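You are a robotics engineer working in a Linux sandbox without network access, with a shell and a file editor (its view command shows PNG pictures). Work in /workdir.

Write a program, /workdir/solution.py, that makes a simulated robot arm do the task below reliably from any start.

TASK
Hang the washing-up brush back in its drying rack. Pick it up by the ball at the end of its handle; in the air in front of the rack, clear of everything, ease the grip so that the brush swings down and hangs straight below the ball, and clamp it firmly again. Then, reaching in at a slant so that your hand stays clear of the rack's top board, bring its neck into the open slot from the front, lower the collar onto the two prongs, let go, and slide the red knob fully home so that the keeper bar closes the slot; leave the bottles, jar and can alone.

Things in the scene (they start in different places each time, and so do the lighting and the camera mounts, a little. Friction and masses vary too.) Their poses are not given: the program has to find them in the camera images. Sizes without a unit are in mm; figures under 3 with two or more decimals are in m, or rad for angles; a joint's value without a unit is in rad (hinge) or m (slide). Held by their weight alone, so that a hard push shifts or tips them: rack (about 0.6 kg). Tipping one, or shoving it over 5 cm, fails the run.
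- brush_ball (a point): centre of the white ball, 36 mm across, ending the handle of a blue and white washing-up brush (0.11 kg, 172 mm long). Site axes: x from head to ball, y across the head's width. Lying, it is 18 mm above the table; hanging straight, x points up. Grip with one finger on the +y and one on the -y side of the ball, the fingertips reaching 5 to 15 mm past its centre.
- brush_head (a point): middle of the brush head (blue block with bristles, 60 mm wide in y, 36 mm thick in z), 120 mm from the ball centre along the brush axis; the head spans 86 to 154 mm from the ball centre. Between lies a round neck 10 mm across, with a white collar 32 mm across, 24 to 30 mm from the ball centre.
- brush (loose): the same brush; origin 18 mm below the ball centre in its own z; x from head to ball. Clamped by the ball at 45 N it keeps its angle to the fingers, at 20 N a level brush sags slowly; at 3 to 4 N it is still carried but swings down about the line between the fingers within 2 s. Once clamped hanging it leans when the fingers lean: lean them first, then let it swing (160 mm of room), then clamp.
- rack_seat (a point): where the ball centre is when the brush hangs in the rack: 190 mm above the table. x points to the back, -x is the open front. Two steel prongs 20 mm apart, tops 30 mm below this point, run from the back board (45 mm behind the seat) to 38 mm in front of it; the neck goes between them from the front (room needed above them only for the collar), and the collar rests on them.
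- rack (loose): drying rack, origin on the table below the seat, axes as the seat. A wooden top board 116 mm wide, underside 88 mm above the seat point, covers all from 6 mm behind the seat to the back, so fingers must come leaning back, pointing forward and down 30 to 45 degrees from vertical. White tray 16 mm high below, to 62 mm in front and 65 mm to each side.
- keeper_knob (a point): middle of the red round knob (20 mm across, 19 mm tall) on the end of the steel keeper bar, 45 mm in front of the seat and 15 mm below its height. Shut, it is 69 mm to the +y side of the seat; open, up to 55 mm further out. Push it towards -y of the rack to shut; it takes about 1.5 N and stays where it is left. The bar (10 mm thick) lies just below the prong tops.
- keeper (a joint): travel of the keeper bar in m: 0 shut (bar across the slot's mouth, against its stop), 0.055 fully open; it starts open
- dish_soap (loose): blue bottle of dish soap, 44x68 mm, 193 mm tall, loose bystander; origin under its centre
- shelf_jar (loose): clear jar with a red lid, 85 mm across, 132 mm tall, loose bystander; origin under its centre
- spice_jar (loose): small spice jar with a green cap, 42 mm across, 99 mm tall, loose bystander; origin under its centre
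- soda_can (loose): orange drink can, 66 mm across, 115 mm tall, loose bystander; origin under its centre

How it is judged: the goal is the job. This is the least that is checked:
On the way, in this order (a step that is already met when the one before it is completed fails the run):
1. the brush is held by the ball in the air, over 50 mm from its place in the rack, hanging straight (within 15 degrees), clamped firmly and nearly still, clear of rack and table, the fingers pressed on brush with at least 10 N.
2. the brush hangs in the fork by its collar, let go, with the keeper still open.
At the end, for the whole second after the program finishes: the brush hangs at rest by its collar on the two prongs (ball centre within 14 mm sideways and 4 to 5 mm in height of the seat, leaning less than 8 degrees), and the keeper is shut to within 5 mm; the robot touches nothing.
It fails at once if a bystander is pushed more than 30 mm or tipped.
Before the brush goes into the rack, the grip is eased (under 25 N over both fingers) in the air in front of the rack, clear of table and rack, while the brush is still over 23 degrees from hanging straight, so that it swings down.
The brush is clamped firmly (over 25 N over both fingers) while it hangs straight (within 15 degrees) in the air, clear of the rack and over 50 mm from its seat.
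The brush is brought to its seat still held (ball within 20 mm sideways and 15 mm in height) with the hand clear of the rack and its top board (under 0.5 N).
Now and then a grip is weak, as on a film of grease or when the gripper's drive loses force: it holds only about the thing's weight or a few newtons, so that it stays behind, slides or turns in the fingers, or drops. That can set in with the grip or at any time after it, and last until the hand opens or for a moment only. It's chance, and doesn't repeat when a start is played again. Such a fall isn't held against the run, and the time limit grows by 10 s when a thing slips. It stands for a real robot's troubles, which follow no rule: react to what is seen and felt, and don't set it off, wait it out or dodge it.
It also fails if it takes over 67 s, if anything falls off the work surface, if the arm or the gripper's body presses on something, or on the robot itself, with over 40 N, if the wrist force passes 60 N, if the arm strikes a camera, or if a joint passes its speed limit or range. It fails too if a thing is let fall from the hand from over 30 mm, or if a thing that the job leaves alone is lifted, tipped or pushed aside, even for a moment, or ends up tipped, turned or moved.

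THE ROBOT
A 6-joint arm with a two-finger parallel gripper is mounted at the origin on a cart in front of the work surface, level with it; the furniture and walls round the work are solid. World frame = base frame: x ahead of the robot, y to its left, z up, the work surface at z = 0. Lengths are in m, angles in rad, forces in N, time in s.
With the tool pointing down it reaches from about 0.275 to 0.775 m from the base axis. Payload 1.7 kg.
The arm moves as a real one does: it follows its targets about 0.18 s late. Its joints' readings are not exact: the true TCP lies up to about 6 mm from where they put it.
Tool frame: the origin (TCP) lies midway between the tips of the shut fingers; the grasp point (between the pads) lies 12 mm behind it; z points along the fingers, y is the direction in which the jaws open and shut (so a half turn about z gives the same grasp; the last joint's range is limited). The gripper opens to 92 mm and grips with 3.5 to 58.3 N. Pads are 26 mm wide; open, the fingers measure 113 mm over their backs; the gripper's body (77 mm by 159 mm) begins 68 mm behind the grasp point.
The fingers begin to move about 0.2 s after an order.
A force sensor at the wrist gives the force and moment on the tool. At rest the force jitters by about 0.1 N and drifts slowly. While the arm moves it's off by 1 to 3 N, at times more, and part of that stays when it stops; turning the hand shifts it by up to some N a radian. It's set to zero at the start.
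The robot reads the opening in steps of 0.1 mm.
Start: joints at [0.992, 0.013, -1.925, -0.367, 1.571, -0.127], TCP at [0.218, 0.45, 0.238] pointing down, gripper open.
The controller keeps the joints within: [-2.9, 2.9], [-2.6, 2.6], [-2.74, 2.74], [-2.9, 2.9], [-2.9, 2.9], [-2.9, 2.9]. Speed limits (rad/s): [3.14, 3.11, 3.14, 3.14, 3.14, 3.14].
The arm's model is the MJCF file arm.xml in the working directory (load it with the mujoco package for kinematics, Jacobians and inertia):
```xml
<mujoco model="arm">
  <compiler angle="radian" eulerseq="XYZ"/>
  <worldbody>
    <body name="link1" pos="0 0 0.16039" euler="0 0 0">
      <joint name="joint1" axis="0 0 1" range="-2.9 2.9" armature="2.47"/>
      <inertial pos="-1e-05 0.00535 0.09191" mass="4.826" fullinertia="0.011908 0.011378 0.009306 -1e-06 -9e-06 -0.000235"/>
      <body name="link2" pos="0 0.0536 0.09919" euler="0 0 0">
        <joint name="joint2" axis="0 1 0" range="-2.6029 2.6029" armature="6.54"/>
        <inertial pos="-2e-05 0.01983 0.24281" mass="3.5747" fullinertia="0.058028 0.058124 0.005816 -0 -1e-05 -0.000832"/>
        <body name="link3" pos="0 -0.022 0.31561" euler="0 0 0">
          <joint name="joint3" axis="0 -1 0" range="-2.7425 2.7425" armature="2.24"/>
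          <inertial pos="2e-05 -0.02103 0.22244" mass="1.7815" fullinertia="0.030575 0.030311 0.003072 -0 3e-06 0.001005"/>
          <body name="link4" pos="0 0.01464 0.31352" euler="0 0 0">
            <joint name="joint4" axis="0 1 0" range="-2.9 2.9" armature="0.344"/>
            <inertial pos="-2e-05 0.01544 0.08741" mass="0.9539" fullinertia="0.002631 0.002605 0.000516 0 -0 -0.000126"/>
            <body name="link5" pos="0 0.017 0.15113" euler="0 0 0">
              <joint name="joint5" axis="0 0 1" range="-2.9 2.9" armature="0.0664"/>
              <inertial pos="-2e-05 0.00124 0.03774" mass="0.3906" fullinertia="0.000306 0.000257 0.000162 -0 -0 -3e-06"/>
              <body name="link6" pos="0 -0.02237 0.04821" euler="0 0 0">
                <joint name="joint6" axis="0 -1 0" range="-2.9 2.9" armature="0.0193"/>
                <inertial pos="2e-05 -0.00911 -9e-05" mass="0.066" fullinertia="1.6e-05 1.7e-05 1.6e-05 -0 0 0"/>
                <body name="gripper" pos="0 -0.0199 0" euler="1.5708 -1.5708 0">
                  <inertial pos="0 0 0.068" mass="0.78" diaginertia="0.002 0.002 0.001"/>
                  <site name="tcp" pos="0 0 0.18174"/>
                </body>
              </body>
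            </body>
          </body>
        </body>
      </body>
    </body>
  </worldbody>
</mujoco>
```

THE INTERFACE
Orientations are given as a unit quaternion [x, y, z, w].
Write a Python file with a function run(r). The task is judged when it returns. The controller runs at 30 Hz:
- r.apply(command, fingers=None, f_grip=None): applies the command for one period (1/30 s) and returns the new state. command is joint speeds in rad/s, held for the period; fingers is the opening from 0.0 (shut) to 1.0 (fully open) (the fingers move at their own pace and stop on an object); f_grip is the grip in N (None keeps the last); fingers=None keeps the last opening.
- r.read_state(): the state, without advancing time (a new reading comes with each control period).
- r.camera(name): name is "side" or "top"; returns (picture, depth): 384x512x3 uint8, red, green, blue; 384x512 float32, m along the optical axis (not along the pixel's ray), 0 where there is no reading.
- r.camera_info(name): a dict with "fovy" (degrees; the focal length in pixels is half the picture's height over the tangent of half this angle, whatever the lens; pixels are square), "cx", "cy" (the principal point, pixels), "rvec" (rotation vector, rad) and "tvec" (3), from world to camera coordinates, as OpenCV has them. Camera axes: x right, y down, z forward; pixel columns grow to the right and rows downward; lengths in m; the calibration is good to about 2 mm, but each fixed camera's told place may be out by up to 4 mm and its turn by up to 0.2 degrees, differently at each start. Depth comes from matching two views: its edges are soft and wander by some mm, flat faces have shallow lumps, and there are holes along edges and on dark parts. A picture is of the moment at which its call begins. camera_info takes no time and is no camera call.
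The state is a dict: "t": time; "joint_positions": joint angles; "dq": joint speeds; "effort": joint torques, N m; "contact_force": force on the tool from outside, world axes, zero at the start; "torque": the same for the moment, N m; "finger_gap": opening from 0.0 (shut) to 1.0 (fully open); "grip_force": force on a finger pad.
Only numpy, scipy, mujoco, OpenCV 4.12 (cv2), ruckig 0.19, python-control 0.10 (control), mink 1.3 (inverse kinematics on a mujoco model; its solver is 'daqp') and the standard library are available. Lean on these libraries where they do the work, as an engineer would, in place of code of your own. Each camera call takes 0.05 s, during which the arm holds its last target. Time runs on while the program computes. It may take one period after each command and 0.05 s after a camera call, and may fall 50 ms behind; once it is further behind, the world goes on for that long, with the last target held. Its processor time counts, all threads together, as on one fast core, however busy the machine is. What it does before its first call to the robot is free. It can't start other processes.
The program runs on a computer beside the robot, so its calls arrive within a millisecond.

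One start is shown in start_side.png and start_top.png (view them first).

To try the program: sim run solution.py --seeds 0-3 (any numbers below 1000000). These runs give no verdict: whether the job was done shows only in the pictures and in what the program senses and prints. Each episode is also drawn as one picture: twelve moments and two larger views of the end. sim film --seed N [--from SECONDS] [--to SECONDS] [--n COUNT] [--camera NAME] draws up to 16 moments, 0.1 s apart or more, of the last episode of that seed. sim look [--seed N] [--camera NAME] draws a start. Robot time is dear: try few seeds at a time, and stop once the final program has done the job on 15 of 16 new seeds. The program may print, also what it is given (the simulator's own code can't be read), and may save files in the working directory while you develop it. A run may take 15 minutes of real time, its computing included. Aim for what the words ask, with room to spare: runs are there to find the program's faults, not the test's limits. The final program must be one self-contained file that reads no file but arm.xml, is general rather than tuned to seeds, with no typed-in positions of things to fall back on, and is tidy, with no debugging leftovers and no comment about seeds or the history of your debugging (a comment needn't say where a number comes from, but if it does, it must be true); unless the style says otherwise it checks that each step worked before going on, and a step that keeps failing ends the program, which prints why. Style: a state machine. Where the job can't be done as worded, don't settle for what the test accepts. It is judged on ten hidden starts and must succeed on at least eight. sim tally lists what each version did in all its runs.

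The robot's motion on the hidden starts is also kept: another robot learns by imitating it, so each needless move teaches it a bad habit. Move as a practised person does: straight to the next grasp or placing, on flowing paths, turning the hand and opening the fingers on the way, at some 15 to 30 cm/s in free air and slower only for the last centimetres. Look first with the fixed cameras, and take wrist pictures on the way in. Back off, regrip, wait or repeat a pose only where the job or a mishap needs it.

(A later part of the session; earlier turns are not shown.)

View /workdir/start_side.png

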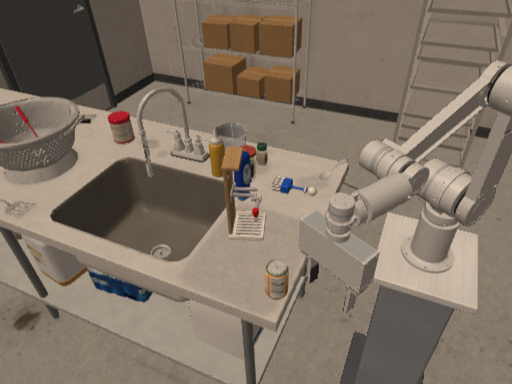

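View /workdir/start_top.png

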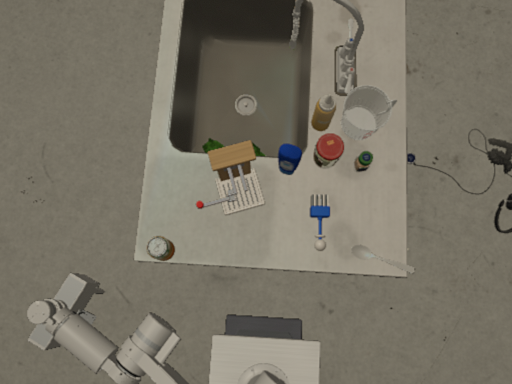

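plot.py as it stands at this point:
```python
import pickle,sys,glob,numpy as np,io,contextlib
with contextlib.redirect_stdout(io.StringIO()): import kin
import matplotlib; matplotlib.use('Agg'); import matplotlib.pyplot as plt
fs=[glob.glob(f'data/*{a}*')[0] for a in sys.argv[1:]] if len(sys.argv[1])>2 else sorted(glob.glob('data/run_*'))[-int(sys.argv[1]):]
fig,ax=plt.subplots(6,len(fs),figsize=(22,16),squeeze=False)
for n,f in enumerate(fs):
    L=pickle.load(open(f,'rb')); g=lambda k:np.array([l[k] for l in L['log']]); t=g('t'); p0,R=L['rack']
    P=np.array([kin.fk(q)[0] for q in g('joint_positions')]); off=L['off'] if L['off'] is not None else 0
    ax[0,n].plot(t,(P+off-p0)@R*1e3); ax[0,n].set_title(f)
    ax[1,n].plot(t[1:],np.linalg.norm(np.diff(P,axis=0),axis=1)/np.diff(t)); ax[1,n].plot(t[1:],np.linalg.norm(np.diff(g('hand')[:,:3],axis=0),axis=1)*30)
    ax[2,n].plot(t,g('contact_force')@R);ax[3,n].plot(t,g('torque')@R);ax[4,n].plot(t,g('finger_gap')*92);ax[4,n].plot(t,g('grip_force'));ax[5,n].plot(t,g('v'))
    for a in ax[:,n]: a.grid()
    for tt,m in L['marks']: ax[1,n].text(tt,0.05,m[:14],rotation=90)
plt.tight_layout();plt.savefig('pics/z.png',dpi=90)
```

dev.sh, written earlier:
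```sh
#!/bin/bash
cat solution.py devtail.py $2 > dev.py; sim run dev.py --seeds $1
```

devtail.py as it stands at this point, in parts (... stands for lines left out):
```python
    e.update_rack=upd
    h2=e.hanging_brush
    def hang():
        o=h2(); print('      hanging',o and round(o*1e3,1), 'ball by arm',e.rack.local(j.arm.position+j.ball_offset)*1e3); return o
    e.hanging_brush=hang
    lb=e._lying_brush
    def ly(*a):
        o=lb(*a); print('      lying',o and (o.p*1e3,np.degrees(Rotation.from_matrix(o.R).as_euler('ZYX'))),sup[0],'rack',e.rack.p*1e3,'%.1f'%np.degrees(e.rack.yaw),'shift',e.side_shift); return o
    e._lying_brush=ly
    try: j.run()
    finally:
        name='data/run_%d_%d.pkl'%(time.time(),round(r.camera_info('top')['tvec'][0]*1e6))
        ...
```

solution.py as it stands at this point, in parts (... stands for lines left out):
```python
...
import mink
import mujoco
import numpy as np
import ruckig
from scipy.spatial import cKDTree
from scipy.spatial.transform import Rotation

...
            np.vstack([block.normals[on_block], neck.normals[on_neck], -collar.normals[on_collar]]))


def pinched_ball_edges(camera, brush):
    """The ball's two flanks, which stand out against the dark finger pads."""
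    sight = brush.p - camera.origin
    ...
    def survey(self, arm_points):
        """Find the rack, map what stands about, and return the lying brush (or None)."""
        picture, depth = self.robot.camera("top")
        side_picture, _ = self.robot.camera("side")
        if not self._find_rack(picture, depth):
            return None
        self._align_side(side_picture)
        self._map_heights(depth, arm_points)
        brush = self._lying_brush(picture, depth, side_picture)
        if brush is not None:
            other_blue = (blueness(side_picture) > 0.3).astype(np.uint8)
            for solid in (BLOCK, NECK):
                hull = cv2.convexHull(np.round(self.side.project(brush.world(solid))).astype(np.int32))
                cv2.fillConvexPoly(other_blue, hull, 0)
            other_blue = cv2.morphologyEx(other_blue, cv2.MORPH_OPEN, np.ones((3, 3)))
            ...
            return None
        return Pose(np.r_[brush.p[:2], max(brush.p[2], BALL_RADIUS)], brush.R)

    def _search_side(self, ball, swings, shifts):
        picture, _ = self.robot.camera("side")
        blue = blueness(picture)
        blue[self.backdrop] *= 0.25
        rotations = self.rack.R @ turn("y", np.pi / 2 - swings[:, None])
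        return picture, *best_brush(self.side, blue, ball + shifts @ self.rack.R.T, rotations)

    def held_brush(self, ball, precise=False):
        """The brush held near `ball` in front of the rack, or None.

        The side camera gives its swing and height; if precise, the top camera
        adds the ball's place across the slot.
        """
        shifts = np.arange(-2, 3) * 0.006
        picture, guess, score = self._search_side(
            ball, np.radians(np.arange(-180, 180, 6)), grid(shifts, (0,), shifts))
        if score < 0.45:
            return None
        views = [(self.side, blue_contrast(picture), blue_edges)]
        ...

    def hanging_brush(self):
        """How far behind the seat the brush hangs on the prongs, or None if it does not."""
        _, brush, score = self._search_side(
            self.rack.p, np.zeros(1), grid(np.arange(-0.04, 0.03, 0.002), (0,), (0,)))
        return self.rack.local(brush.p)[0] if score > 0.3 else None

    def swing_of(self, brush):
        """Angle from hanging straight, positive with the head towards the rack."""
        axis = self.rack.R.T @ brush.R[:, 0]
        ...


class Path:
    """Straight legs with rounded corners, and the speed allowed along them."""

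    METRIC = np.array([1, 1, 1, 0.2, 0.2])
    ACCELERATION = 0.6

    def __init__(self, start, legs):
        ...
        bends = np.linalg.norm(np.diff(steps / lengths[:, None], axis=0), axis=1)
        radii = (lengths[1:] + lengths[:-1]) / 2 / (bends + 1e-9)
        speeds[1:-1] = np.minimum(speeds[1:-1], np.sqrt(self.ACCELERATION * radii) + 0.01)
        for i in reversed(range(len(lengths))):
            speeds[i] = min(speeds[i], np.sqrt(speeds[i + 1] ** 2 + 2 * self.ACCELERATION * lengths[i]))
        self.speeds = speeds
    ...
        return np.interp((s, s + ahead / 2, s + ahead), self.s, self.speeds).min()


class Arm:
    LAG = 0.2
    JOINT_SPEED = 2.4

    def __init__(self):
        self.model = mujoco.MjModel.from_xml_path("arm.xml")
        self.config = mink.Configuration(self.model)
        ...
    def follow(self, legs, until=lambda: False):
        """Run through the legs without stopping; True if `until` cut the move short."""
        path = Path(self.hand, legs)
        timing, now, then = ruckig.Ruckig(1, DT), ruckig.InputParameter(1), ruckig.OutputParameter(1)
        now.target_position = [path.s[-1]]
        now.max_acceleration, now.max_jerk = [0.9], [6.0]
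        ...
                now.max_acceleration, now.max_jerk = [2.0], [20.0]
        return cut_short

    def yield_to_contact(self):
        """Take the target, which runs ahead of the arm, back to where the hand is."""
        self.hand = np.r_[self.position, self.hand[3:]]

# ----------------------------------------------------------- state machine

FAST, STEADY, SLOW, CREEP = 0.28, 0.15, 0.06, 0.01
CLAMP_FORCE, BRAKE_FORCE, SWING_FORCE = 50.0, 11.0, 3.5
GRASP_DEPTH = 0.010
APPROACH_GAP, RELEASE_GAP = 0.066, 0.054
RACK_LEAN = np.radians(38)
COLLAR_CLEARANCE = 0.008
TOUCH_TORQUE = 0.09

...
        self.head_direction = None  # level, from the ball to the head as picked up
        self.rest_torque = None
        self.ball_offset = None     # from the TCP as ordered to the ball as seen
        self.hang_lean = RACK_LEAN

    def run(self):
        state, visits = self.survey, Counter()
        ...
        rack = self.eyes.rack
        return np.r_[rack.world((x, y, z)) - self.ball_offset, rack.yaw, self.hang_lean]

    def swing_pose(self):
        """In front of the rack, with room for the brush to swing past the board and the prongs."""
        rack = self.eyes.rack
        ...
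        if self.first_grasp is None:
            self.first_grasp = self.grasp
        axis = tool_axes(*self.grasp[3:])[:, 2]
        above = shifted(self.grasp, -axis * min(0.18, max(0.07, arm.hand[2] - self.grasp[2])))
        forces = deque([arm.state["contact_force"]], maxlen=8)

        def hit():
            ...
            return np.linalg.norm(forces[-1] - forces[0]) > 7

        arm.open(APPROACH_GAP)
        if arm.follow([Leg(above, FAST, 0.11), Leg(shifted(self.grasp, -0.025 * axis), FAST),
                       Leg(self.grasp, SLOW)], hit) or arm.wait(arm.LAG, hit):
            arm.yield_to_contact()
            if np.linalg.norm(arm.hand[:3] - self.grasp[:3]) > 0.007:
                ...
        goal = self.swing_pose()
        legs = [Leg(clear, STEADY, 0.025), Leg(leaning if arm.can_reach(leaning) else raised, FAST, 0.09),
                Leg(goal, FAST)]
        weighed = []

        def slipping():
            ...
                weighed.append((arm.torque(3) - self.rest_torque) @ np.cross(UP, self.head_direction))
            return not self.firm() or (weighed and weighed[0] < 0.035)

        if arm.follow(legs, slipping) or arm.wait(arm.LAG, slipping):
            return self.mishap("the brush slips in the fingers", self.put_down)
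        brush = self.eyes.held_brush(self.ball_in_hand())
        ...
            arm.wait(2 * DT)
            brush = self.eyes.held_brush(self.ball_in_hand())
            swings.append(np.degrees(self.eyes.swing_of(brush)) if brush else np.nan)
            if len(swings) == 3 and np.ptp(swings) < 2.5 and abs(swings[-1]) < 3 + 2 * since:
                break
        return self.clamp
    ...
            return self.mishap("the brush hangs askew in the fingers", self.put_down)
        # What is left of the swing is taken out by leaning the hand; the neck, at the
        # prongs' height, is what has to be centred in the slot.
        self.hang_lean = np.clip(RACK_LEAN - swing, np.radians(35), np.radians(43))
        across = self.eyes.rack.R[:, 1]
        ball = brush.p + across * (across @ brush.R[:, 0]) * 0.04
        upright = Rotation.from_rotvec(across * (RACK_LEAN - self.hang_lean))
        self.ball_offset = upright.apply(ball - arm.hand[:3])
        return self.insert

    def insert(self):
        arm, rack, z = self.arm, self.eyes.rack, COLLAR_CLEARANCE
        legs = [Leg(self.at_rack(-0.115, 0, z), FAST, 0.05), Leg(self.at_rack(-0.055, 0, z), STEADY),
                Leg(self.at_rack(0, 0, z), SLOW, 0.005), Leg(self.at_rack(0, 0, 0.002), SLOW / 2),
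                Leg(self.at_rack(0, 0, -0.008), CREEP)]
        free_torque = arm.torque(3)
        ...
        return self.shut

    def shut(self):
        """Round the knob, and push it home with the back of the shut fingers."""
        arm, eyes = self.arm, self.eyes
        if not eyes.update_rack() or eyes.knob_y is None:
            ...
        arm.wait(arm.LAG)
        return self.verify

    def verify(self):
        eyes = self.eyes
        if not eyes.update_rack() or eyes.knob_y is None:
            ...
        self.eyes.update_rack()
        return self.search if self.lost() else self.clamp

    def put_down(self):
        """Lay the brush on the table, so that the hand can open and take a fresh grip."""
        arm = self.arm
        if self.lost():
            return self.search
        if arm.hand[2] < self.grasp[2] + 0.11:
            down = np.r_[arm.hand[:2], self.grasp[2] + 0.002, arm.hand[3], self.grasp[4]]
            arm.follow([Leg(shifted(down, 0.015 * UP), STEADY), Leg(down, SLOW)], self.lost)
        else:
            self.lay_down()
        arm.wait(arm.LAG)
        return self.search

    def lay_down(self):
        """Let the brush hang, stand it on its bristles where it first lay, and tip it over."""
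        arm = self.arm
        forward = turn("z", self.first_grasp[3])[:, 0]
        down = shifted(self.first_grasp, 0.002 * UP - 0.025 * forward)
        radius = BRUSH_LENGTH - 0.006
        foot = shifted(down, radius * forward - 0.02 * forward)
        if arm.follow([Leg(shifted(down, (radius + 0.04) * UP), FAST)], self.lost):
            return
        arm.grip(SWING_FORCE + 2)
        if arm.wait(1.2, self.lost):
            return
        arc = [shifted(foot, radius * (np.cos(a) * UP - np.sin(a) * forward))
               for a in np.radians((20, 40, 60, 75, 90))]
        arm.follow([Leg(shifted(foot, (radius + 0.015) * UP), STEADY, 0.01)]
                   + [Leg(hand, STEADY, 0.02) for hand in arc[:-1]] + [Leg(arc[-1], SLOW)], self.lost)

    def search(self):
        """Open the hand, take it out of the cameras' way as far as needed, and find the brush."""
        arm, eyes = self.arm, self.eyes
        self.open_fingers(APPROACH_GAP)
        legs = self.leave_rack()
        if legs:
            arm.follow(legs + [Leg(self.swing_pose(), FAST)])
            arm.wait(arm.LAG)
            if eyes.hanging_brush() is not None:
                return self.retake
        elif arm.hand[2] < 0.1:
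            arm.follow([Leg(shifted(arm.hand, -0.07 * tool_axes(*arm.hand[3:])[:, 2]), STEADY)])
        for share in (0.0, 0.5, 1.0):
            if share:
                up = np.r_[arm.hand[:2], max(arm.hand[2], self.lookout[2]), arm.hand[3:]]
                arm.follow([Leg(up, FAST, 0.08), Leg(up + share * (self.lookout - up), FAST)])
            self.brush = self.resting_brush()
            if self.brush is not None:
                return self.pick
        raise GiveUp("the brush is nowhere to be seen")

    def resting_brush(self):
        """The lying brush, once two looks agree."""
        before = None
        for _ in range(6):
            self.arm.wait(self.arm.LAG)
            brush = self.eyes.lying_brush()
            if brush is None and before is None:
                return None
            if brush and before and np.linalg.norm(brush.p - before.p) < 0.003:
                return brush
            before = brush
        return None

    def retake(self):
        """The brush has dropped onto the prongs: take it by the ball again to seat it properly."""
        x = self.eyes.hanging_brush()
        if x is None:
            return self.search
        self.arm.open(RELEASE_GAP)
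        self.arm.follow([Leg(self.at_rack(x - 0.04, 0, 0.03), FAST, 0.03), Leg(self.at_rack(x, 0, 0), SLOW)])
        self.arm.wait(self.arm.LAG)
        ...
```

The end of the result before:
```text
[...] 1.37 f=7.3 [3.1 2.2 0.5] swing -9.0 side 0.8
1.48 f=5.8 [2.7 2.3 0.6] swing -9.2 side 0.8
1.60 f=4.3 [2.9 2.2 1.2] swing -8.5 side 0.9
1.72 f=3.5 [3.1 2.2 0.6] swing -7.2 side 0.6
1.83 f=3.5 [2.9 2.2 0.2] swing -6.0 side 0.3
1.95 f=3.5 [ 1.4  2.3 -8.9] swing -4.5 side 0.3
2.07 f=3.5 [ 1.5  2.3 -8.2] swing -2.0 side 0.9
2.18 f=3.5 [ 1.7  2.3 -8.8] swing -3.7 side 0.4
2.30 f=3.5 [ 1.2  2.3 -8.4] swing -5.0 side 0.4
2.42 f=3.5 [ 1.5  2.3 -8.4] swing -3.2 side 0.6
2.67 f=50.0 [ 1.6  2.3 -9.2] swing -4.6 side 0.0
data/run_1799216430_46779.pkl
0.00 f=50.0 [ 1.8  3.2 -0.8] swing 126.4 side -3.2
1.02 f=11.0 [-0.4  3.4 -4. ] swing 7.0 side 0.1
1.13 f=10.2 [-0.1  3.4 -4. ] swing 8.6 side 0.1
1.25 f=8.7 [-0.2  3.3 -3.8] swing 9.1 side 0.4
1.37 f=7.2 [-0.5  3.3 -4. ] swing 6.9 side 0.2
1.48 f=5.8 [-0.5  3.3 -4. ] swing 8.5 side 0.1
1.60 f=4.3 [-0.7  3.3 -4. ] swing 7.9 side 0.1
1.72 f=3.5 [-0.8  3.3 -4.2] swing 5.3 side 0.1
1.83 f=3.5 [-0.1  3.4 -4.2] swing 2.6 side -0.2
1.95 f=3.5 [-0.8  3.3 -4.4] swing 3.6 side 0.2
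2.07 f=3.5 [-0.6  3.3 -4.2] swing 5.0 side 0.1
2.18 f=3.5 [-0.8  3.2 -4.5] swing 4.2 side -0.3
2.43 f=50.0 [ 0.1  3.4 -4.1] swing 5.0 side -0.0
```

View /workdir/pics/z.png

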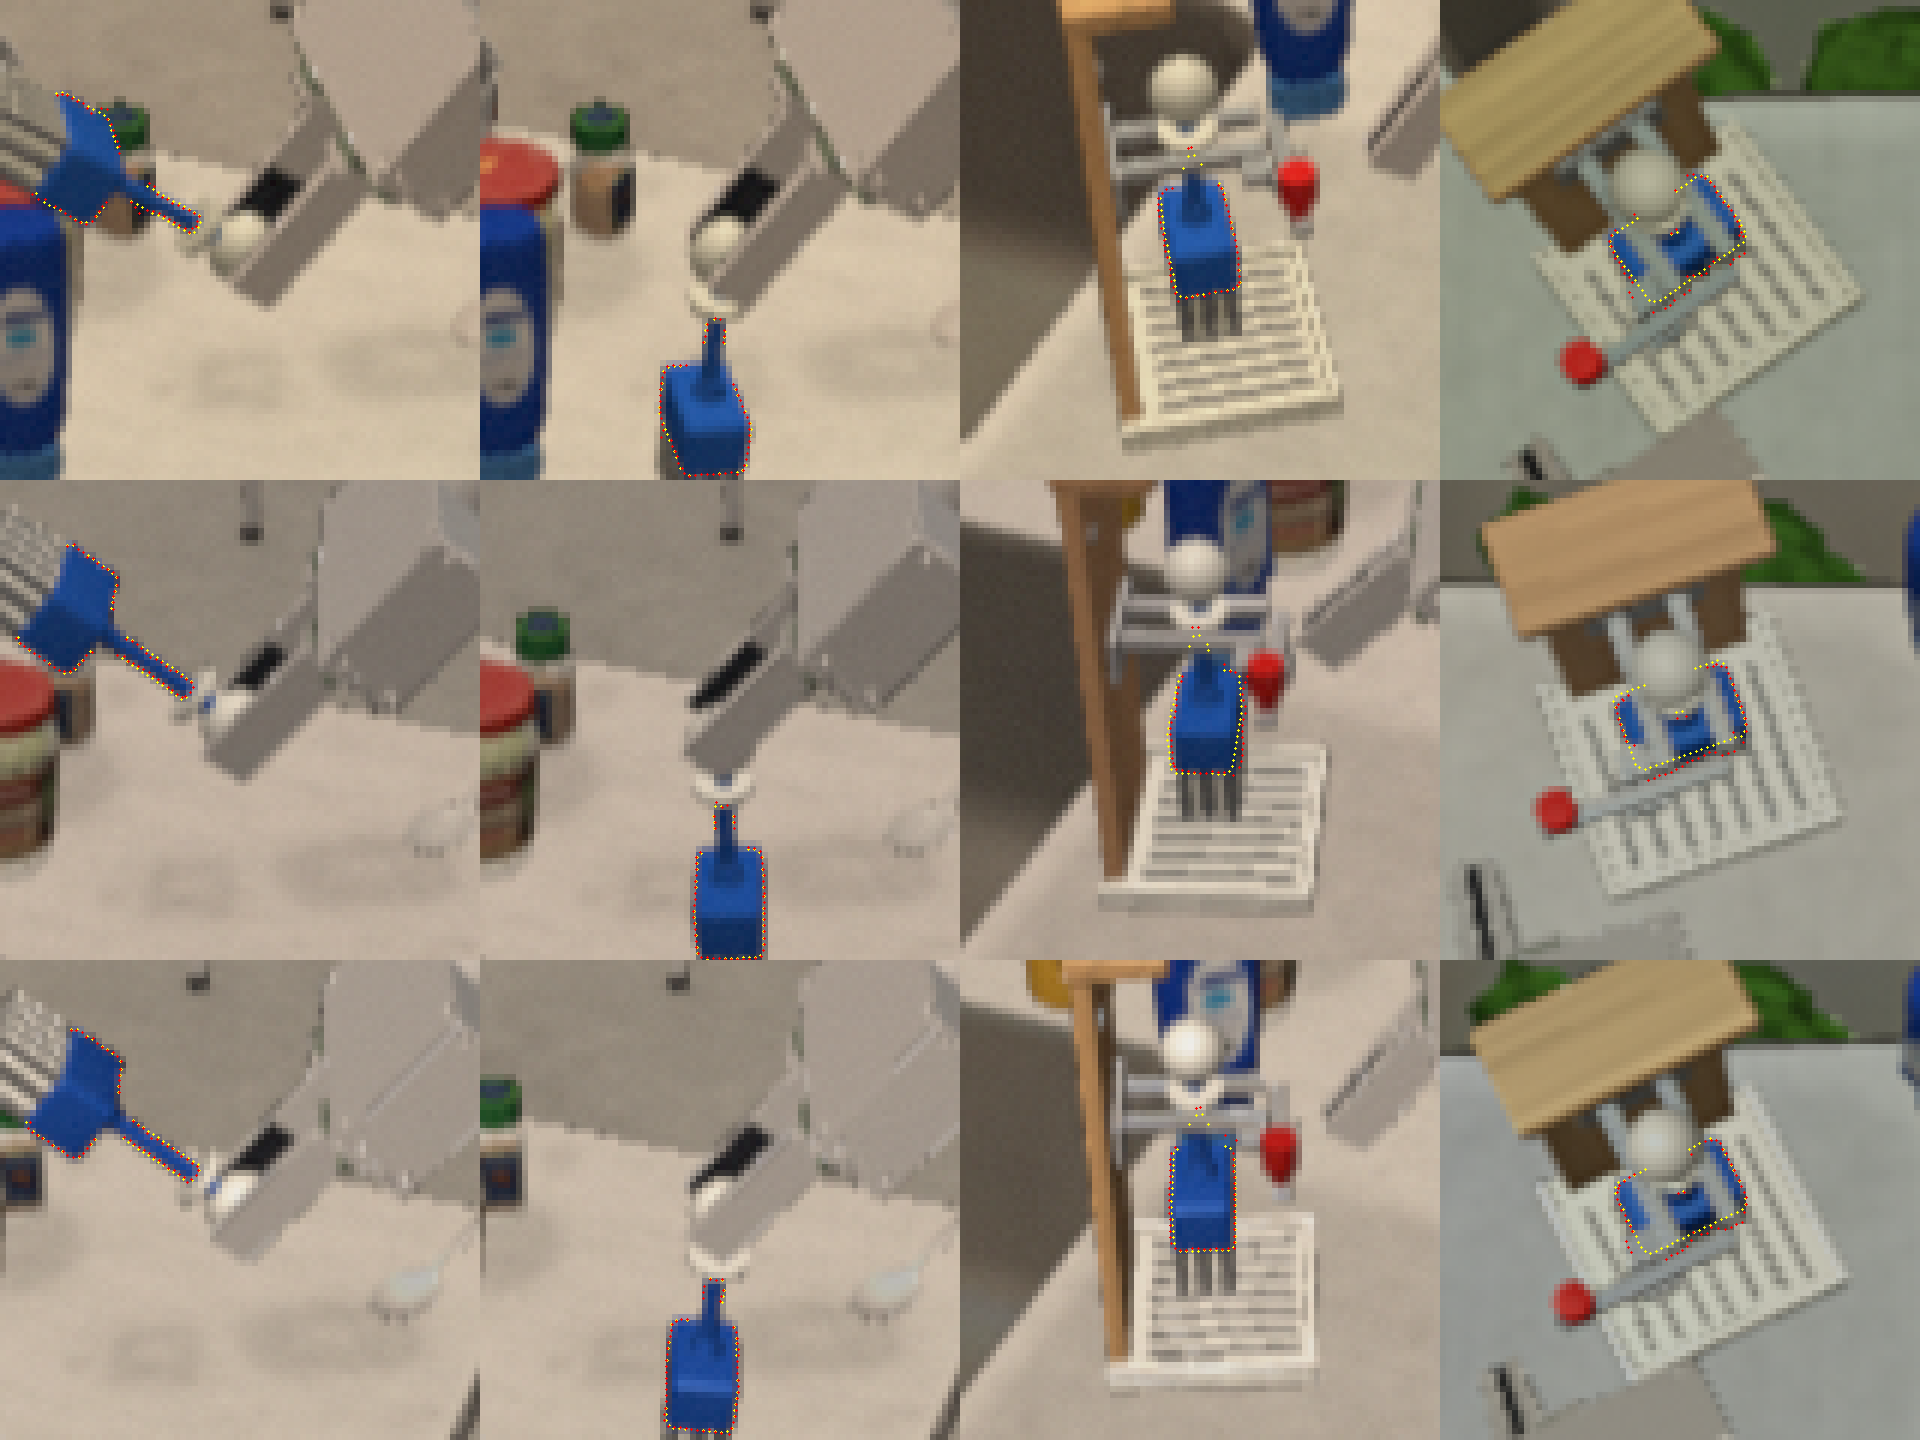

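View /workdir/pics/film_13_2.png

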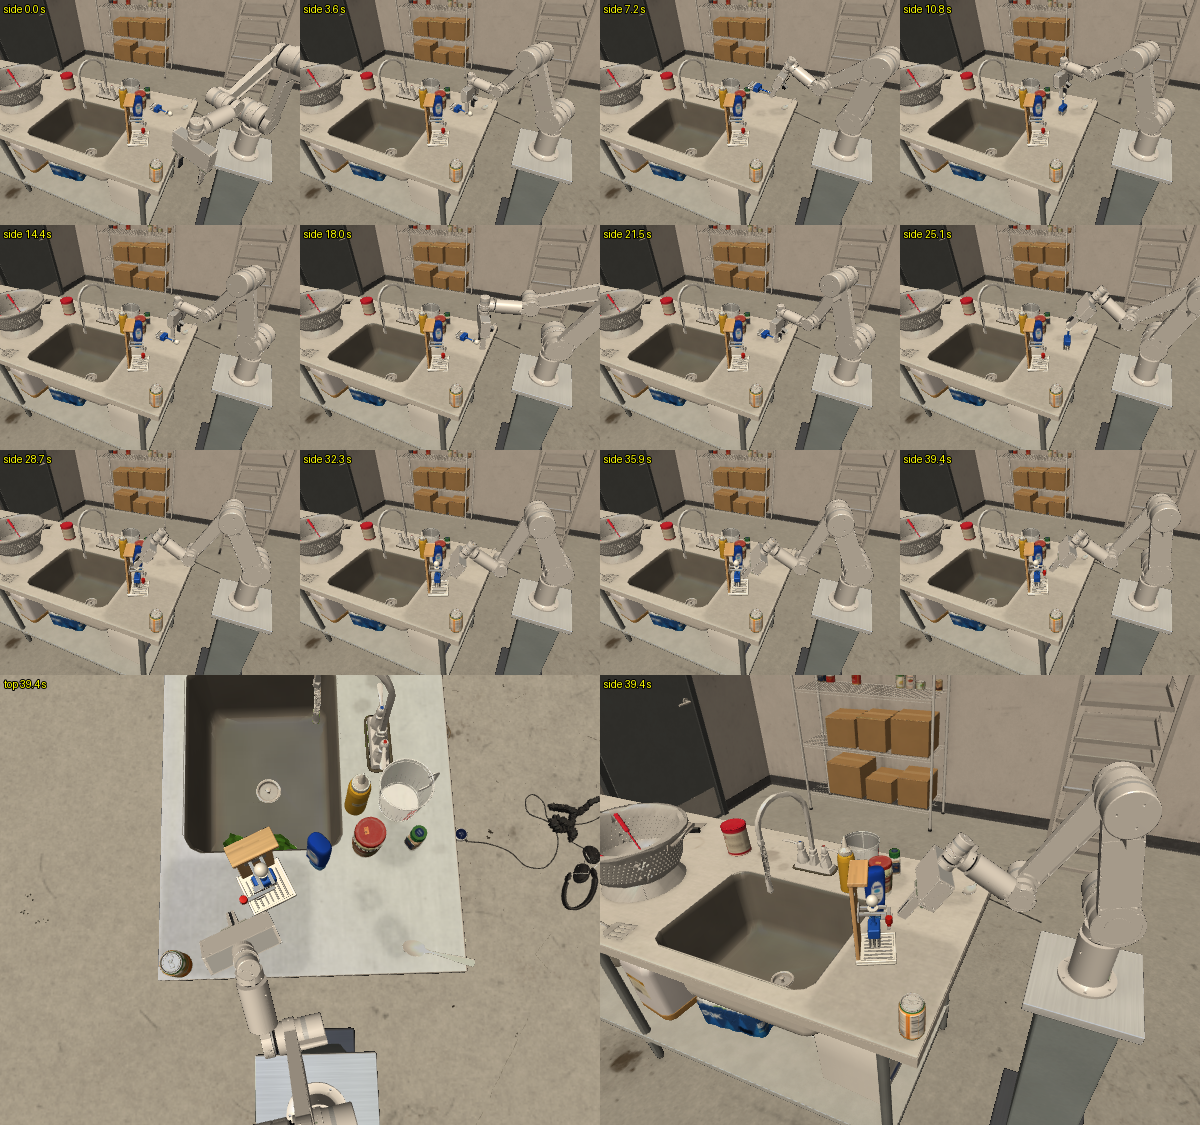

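```bash
cd /workdir; cat > ed.py <<'E'
import re
s=open('solution.py').read()
def rep(a,b):
    global s
    assert s.count(a)==1,(s.count(a),a); s=s.replace(a,b)
def between(a,b,new):
    global s
    assert s.count(a)==1,a
    i=s.index(a); j=s.index(b,i); s=s[:i]+new+s[j:]
E
cat > e1.py <<'E'
exec(open('ed.py').read())
rep("import ruckig\n","from scipy.ndimage import uniform_filter1d\n")
between("        for i in reversed(range(len(lengths))):","class Arm:",'''        speeds[[0, -1]] = 0
        gains = 2 * self.ACCELERATION * lengths
        for i in range(len(gains)):
            speeds[i + 1] = min(speeds[i + 1], np.sqrt(speeds[i] ** 2 + gains[i]))
        for i in reversed(range(len(gains))):
            speeds[i] = min(speeds[i], np.sqrt(speeds[i + 1] ** 2 + gains[i]))
        times = np.r_[0, np.cumsum(2 * lengths / (speeds[1:] + speeds[:-1]))]
        ticks = np.arange(-2 * DT, times[-1] + 3 * DT, DT)
        self.schedule = uniform_filter1d(np.interp(ticks, times, self.s), 5, mode="nearest")[1:]

    def at(self, s):
        return np.array([np.interp(s, self.s, column) for column in self.points.T])


''')
rep('"""Straight legs with rounded corners, and the speed allowed along them."""','"""Straight legs with rounded corners; `schedule` is the distance gone at each control period."""')
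rep("ACCELERATION = 0.6","ACCELERATION = 0.8")
between("        timing, now, then = ruckig","    def yield_to_contact",'''        for s, stride in zip(path.schedule, np.diff(path.schedule, prepend=0)):
            self.hand = path.at(s)
            self.step()
            if until():
                while stride > self.BRAKING * DT ** 2:
                    stride -= self.BRAKING * DT ** 2
                    s += stride
                    self.hand = path.at(s)
                    self.step()
                return True
        return False

''')
rep("    JOINT_SPEED = 2.4\n","    JOINT_SPEED = 2.4\n    BRAKING = 2.0\n")
# hanging check
rep('''def pinched_ball_edges''','''def block_edges(camera, brush):
    block = Outline(camera, brush.world(BLOCK))
    return block.points, block.normals


def pinched_ball_edges''')
between("    def _search_side(","    def held_brush",'''    def _side_view(self):
        """The side picture, and its blue pixels with those that were there anyway dimmed."""
        picture, _ = self.robot.camera("side")
        return picture, blueness(picture) * np.where(self.backdrop, np.float32(0.25), np.float32(1))

    def brush_near(self, ball, yaw):
        """The brush lying flat about there, or None.  The side camera sees it under the hand."""
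        picture, blue = self._side_view()
        shifts = np.arange(-4, 5) * 0.006
        guess, score = best_brush(self.side, blue, grid(ball[0] + shifts, ball[1] + shifts, (BALL_RADIUS,)),
                                  turn("z", yaw + np.radians(np.arange(-25, 26, 5))[:, None]))
        brush, (support,) = fit_pose(guess, self.ON_TABLE, [(self.side, blue_contrast(picture), blue_edges)])
        return brush if score > 0.6 and support > 0.8 else None

''')
between("        shifts = np.arange(-2, 3) * 0.006","        if score < 0.45",'''        picture, blue = self._side_view()
        shifts = np.arange(-2, 3) * 0.006
        guess, score = best_brush(self.side, blue, ball + grid(shifts, (0,), shifts) @ self.rack.R.T,
                                  self.rack.R @ turn("y", np.radians(np.arange(0, 360, 6))[:, None]))
''')
between("        _, brush, score = self._search_side(","    def swing_of",'''        picture, _ = self.robot.camera("side")
        views = [(self.side, blue_contrast(picture), block_edges)]
        spread = (0.01, self.FIXED, 0.001, self.FIXED, 0.01, 0.03)
        straight = self.rack.R @ turn("y", np.pi / 2)
        brush, (support,) = max((fit_pose(Pose(self.rack.world((x, 0, 0)), straight), spread, views, self.rack.R)
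                                 for x in (0, -0.015, -0.03)), key=lambda fit: fit[1])
        blue = sample(blueness(picture), self.side.project(brush.world(BLUE_SPOTS[None, :9]))).mean()
        return self.rack.local(brush.p)[0] if support > 0.55 and blue > 0.5 else None

''')
rep("FAST, STEADY, SLOW, CREEP = 0.28, 0.15, 0.06, 0.01","FAST, STEADY, SLOW, GENTLE, CREEP = 0.28, 0.15, 0.06, 0.03, 0.012")
rep("RACK_LEAN = np.radians(38)","RACK_LEAN = np.radians(40)")
rep("np.radians(35), np.radians(43))","np.radians(36.5), np.radians(43.5))")
rep("COLLAR_CLEARANCE = 0.008","COLLAR_CLEARANCE = 0.010")
rep("Leg(self.at_rack(0, 0, z), SLOW, 0.005), Leg(self.at_rack(0, 0, 0.002), SLOW / 2),","Leg(self.at_rack(0, 0, z), SLOW, 0.005), Leg(self.at_rack(0, 0, 0.004), GENTLE),")
rep("abs(swings[-1]) < 3 + 2 * since","abs(swings[-1]) < 3.5 + 2.5 * since")
rep('''        self.ball_offset = upright.apply(ball - arm.hand[:3])
''','''        self.ball_offset = upright.apply(ball - arm.hand[:3])
        self.tip_offset = brush.p - self.eyes.for_arm(brush.p)
        self.tip_offset += across * (across @ (brush.p - arm.hand[:3] - self.tip_offset))
''')
rep('''        self.hang_lean = RACK_LEAN
''','''        self.tip_offset = None      # from the TCP as ordered to where the cameras would see it
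        self.hang_lean = RACK_LEAN
''')
rep('''    def swing_pose(self):''','''    def tips_at_rack(self, x, y, z):
        rack = self.eyes.rack
        return np.r_[rack.world((x, y, z)) - self.tip_offset, rack.yaw, self.hang_lean]

    def swing_pose(self):''')
between('''        """Round the knob, and push''',"    def verify",'''        """Go round the knob and push it home with the back of the shut fingers.

        The rack slides at little more than the keeper's own drag, so the push is
        slow, bears down a little, and ends where the camera says the stop is.
        """
        arm, eyes = self.arm, self.eyes
        if not eyes.update_rack() or eyes.knob_y is None:
            return self.mishap("the knob is not seen", self.shut)
        touch, home = (y + KNOB_RADIUS + FINGER_THICKNESS for y in (eyes.knob_y, KNOB_SHUT))
        x, z, front, over = KNOB_X + 0.003, KNOB_Z, KNOB_X - 0.012, KNOB_Z + 0.038
        start, across = eyes.rack.local(arm.hand[:3] + self.tip_offset), eyes.rack.R[:, 1]
        legs = [Leg(self.tips_at_rack(front, touch + 0.022, over), FAST, 0.025),
                Leg(self.tips_at_rack(x, touch + 0.02, z), STEADY, 0.016),
                Leg(self.tips_at_rack(x, touch + 0.003, z), SLOW),
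                Leg(self.tips_at_rack(x, min(touch, home + 0.003), z - 0.005), GENTLE)]
        if start[0] > front:
            legs.insert(0, Leg(self.tips_at_rack(front, start[1], over), STEADY, 0.022))

        def shut_fingers_when_clear():
            if eyes.rack.local(arm.position + self.ball_offset)[0] < -0.03:
                arm.grip(CLAMP_FORCE / 2)

        arm.follow(legs, shut_fingers_when_clear)
        if eyes.update_rack() and eyes.knob_y is not None:
            rest = np.clip(eyes.knob_y - KNOB_SHUT, 0, 0.02) - (arm.position - arm.hand[:3]) @ across
            if rest > 0.0003:
                arm.follow([Leg(shifted(arm.hand, -rest * across), 2 * CREEP)])
        arm.wait(arm.LAG)
        arm.follow([Leg(shifted(arm.hand, 0.014 * across), STEADY, 0.01),
                    Leg(shifted(arm.hand, eyes.rack.R @ (-0.04, 0.02, 0.045)), STEADY)])
        arm.wait(arm.LAG)
        return self.verify

''')
between("        weighed = []","        if arm.follow(legs, slipping)",'''        weighed, firm_lately = [], deque([True], maxlen=8)

        def slipping():
            """The grip has given way, or the head's moment is missing once the ball is off the table."""
            if not weighed and arm.position[2] > start[2] + 0.035:
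                weighed.append((arm.torque(3) - self.rest_torque) @ np.cross(UP, self.head_direction))
            firm_lately.append(self.firm())
            return self.lost() or not any(firm_lately) or (weighed and weighed[0] < 0.035)

''')
between("    def put_down(self):","    def resting_brush",'''    def put_down(self):
        """Lay the brush on the table, so that the hand can open and take a fresh grip."""
        arm = self.arm
        if self.lost():
            return self.search
        if arm.hand[2] < self.grasp[2] + 0.11:
            down = np.r_[arm.hand[:2], self.grasp[2] + 0.002, arm.hand[3], self.grasp[4]]
            self.lower([Leg(shifted(down, 0.025 * UP), STEADY), Leg(down, GENTLE)], 4)
        else:
            self.lay_down()
        return self.search

    def lower(self, legs, force):
        """Follow the legs until the table pushes back with this force."""
        arm = self.arm
        lifts = deque([arm.state["contact_force"][2]], maxlen=10)

        def down():
            lifts.append(arm.state["contact_force"][2])
            return self.lost() or lifts[-1] > np.median(lifts) + force

        if arm.follow(legs, down) or arm.wait(arm.LAG, down):
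            arm.yield_to_contact()

    def lay_down(self):
        """Let the brush hang, stand it on its bristles where it first lay, and tip it over backwards."""
        arm = self.arm
        forward = self.head_direction = turn("z", self.first_grasp[3])[:, 0]
        hanging = shifted(self.first_grasp, (BRUSH_LENGTH + 0.015) * UP - 0.025 * forward)
        if arm.follow([Leg(hanging, FAST)], self.lost):
            return
        arm.grip(BRAKE_FORCE)
        if arm.wait(0.8, self.lost):
            return
        standing = shifted(self.first_grasp, (BRUSH_LENGTH - BALL_RADIUS) * UP + 0.11 * forward)
        self.lower([Leg(shifted(standing, 0.02 * UP), STEADY, 0.01), Leg(shifted(standing, -0.004 * UP), GENTLE)], 1.5)
        if self.lost():
            return
        # The ball circles the near edge of the bristles, a little inside, so that they stay on the table.
        a = np.radians((15, 30, 45, 60, 75, 89))[:, None]
        arc = ((BRUSH_LENGTH * np.cos(a) + BALL_RADIUS * np.sin(a) - BRUSH_LENGTH - 0.002) * UP
               - (BRUSH_LENGTH * np.sin(a) + BALL_RADIUS * (1 - np.cos(a))) * forward)
        self.lower([Leg(shifted(arm.hand, shift), STEADY, 0.02) for shift in arc[:-1]]
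                   + [Leg(shifted(arm.hand, arc[-1]), SLOW)], 6)

    def search(self):
        """Open the hand, take it out of the cameras' way as far as needed, and find the brush."""
        arm, eyes = self.arm, self.eyes
        legs = self.leave_rack()
        self.open_fingers(RELEASE_GAP if legs else APPROACH_GAP)
        if legs:
            arm.follow(legs + [Leg(self.swing_pose(), FAST)])
            arm.wait(arm.LAG)
            if eyes.hanging_brush() is not None:
                return self.retake
        elif arm.hand[2] < self.grasp[2] + 0.11:
            yaw = np.arctan2(self.head_direction[1], self.head_direction[0])
            self.brush = self.resting_brush(lambda: eyes.brush_near(self.ball_in_hand(), yaw))
            if self.brush is not None:
                return self.pick
        for share in (0.0, 0.5, 1.0):
            if share:
                up = np.r_[arm.hand[:2], max(arm.hand[2], self.lookout[2]), arm.hand[3:]]
                arm.follow([Leg(up, FAST, 0.08), Leg(up + share * (self.lookout - up), FAST)])
            self.brush = self.resting_brush(eyes.lying_brush)
            if self.brush is not None:
                return self.pick
        raise GiveUp("the brush is nowhere to be seen")

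''')
rep("def resting_brush(self):","def resting_brush(self, look):")
rep("            brush = self.eyes.lying_brush()\n","            brush = look()\n")
between("        above = shifted(self.grasp, -axis","        forces = deque",'''        legs = [Leg(self.grasp, SLOW)]
        if np.linalg.norm(np.cross(arm.hand[:3] - self.grasp[:3], axis)) > 0.03:
            above = shifted(self.grasp, -0.18 * axis)
            legs[:0] = [Leg(above, FAST, 0.11), Leg(shifted(self.grasp, -0.025 * axis), FAST)]
            if arm.hand[2] < above[2] - 0.03:
                legs.insert(0, Leg(np.r_[arm.hand[:2], above[2], arm.hand[3:]], FAST, 0.08))
        elif arm.hand[2] > self.grasp[2] + 0.04:
            legs.insert(0, Leg(shifted(self.grasp, -0.03 * axis), STEADY, 0.01))
''')
rep('''        if arm.follow([Leg(above, FAST, 0.11), Leg(shifted(self.grasp, -0.025 * axis), FAST),
                       Leg(self.grasp, SLOW)], hit) or arm.wait(arm.LAG, hit):''','''        if arm.follow(legs, hit) or arm.wait(arm.LAG / 2, hit):''')
open('solution.py','w').write(s)
E
python e1.py; python - <<'E'
s=open('devtail.py').read()
s=s.replace("    try: j.run()","""    bn=e.brush_near
    def near(*a):
        o=bn(*a); print('      near',o and (o.p*1e3,np.degrees(o.yaw)),sup[0]); return o
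    e.brush_near=near
    try: j.run()""").replace("print('      hanging',o and round(o*1e3,1),","print('      hanging',o and round(o*1e3,1),sup[0],")
open('devtail.py','w').write(s)
E
rm data/run_*; ./dev.sh 2-5; python plot.py 3
```

View /workdir/pics/z.png

```text
seed 2: ran (18.77 s, 0.07 s of it while the program computed)
  peaks (forces smoothed over 0.04 s; joint_speed as a share of its limit): {'wrist_N': 2.94, 'joint_speed': 0.43}
  printed:
      0.0 s  survey
          lying (array([ 492.8, -156.5,   18. ]), array([-13.1,  -0. ,  -0. ])) [0.99, 1.0] rack [597.6 133.8 190. ] 19.4 shift [-0.5  1.8]
      0.0 s  pick
      4.6 s  carry
          held 7.0:130 off [ 3.6 -0.  -2.1] side -0.7 [1.0] gap 34.5
      7.0 s  swing
      9.1 s  clamp
          held 7.0:130 8.1:7 8.2:9 8.3:10 8.4:7 8.5:9 8.6:8 8.8:6 8.9:3 9.0:3 9.1:5 9.3:6 off [-1.   3.3 -4.8] side -0.2 [1.0, 1.0] gap 34.5
      9.3 s  insert
     11.9 s  release
          hanging 1.5 [0.61] ball by arm [ 0.4 -0.1  1.3]
     12.2 s  shut
          rack moved [0. 0. 0.] 0.0 deg knob 115.6
          rack moved [ 0.  -0.4  0. ] 0.2 deg knob 75.2
     17.4 s  verify
          rack moved [ 0.2 -0.7  0. ] 0.2 deg knob 69.6
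          hanging 2.3 [0.37] ball by arm [-87.2 109.   27.9]
     17.4 s  done: the brush hangs in the rack and the keeper is shut
    data/run_1799216710_46779.pkl
seed 3: ran (17.15 s)
  peaks (forces smoothed over 0.04 s; joint_speed as a share of its limit): {'wrist_N': 2.65, 'joint_speed': 0.46}
  printed:
      0.0 s  survey
          lying (array([ 464.6, -126. ,   18. ]), array([13.1, -0. , -0. ])) [1.0, 1.0] rack [585.5 123.2 190. ] 28.2 shift [-0.3 -0.4]
      0.0 s  pick
      4.3 s  carry
          held 6.5:128 off [-1.4 -0.  -0.2] side 0.0 [1.0] gap 34.5
      6.5 s  swing
      8.0 s  clamp
          held 6.5:128 7.5:2 7.6:6 7.8:3 7.9:4 8.0:4 8.2:5 off [-3.5  0.2 -0.5] side 3.9 [1.0, 1.0] gap 34.5
      8.2 s  insert
     10.6 s  release
          hanging -0.5 [0.38] ball by arm [ 0.  -0.2  3.6]
     10.9 s  shut
          rack moved [ 0. -0.  0.] 0.0 deg knob 107.2
          rack moved [ 0. -0.  0.] -0.0 deg knob 75.4
     15.8 s  verify
          rack moved [ 0.2 -0.5  0. ] 0.2 deg knob 69.8
          hanging -0.3 [0.51] ball by arm [-89.7 112.7  32.6]
     15.8 s  done: the brush hangs in the rack and the keeper is shut
    data/run_1799216699_39290.pkl
seed 4: ran (17.6 s)
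  peaks (forces smoothed over 0.04 s; joint_speed as a share of its limit): {'wrist_N': 6.29, 'joint_speed': 0.43}
  printed:
      0.0 s  survey
          lying (array([456.4, -81. ,  18. ]), array([21.3, -0. , -0. ])) [1.0, 1.0] rack [624.5 158.5 190. ] 19.0 shift [-0.9 -0.3]
      0.0 s  pick
      4.1 s  carry
          held 6.4:129 off [-2.1 -0.  -1.6] side -1.3 [0.95] gap 34.5
      6.4 s  swing
      8.2 s  clamp
          held 6.4:129 7.4:-3 7.5:2 7.7:-2 7.8:2 7.9:2 8.0:-2 8.1:-2 8.2:-0 8.5:-1 off [-3.2  6.8 -2.5] side 1.0 [1.0, 1.0] gap 34.5
      8.5 s  insert
     10.8 s  release
          hanging -1.8 [0.5] ball by arm [ 0.3 -0.2  4.4]
     11.1 s  shut
          rack moved [-0. -0.  0.] 0.0 deg knob 114.8
          rack moved [ 0.1 -0.4  0. ] 0.1 deg knob 74.9
     16.2 s  verify
          rack moved [-0. -0.  0.] 0.1 deg knob 69.1
          hanging -2.5 [0.41] ball by arm [-89.5 109.4  29.6]
     16.2 s  done: the brush hangs in the rack and the keeper is shut
    data/run_1799216705_39698.pkl
seed 5: ran (18.17 s, 0.05 s of it while the program computed)
  peaks (forces smoothed over 0.04 s; joint_speed as a share of its limit): {'wrist_N': 3.4, 'joint_speed': 0.37}
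  printed:
      0.0 s  survey
          lying (array([ 460.7, -130.3,   18. ]), array([-26.4,  -0. ,   0. ])) [1.0, 1.0] rack [620.9 188.7 190. ] 22.6 shift [-0.2  0.6]
      0.0 s  pick
      4.5 s  carry
          held 7.1:128 off [ 0.1 -0.  -0.1] side -1.0 [0.97] gap 34.5
      7.1 s  swing
      9.0 s  clamp
          held 7.1:128 8.1:8 8.2:8 8.3:10 8.4:7 8.6:8 8.7:8 8.8:6 8.9:4 9.0:4 9.3:5 off [-1.8  3.   0.1] side 2.6 [1.0, 1.0] gap 34.5
      9.3 s  insert
     11.6 s  release
          hanging -0.2 [0.38] ball by arm [ 0.1 -0.1  4.2]
     11.9 s  shut
          rack moved [ 0. -0.  0.] 0.0 deg knob 106.0
          rack moved [ 0.2 -1.2  0. ] 0.9 deg knob 77.2
     16.8 s  verify
          rack moved [-0.1 -0.3  0. ] 0.1 deg knob 68.8
          hanging 0.5 [0.39] ball by arm [-87.  110.4  33. ]
     16.8 s  done: the brush hangs in the rack and the keeper is shut
    data/run_1799216704_48583.pkl
seed 2 drawn, picture: /workdir/pics/film_17_2.png
seed 3 drawn, picture: /workdir/pics/film_17_3.png
seed 4 drawn, picture: /workdir/pics/film_17_4.png
seed 5 drawn, picture: /workdir/pics/film_17_5.png
4 run
```

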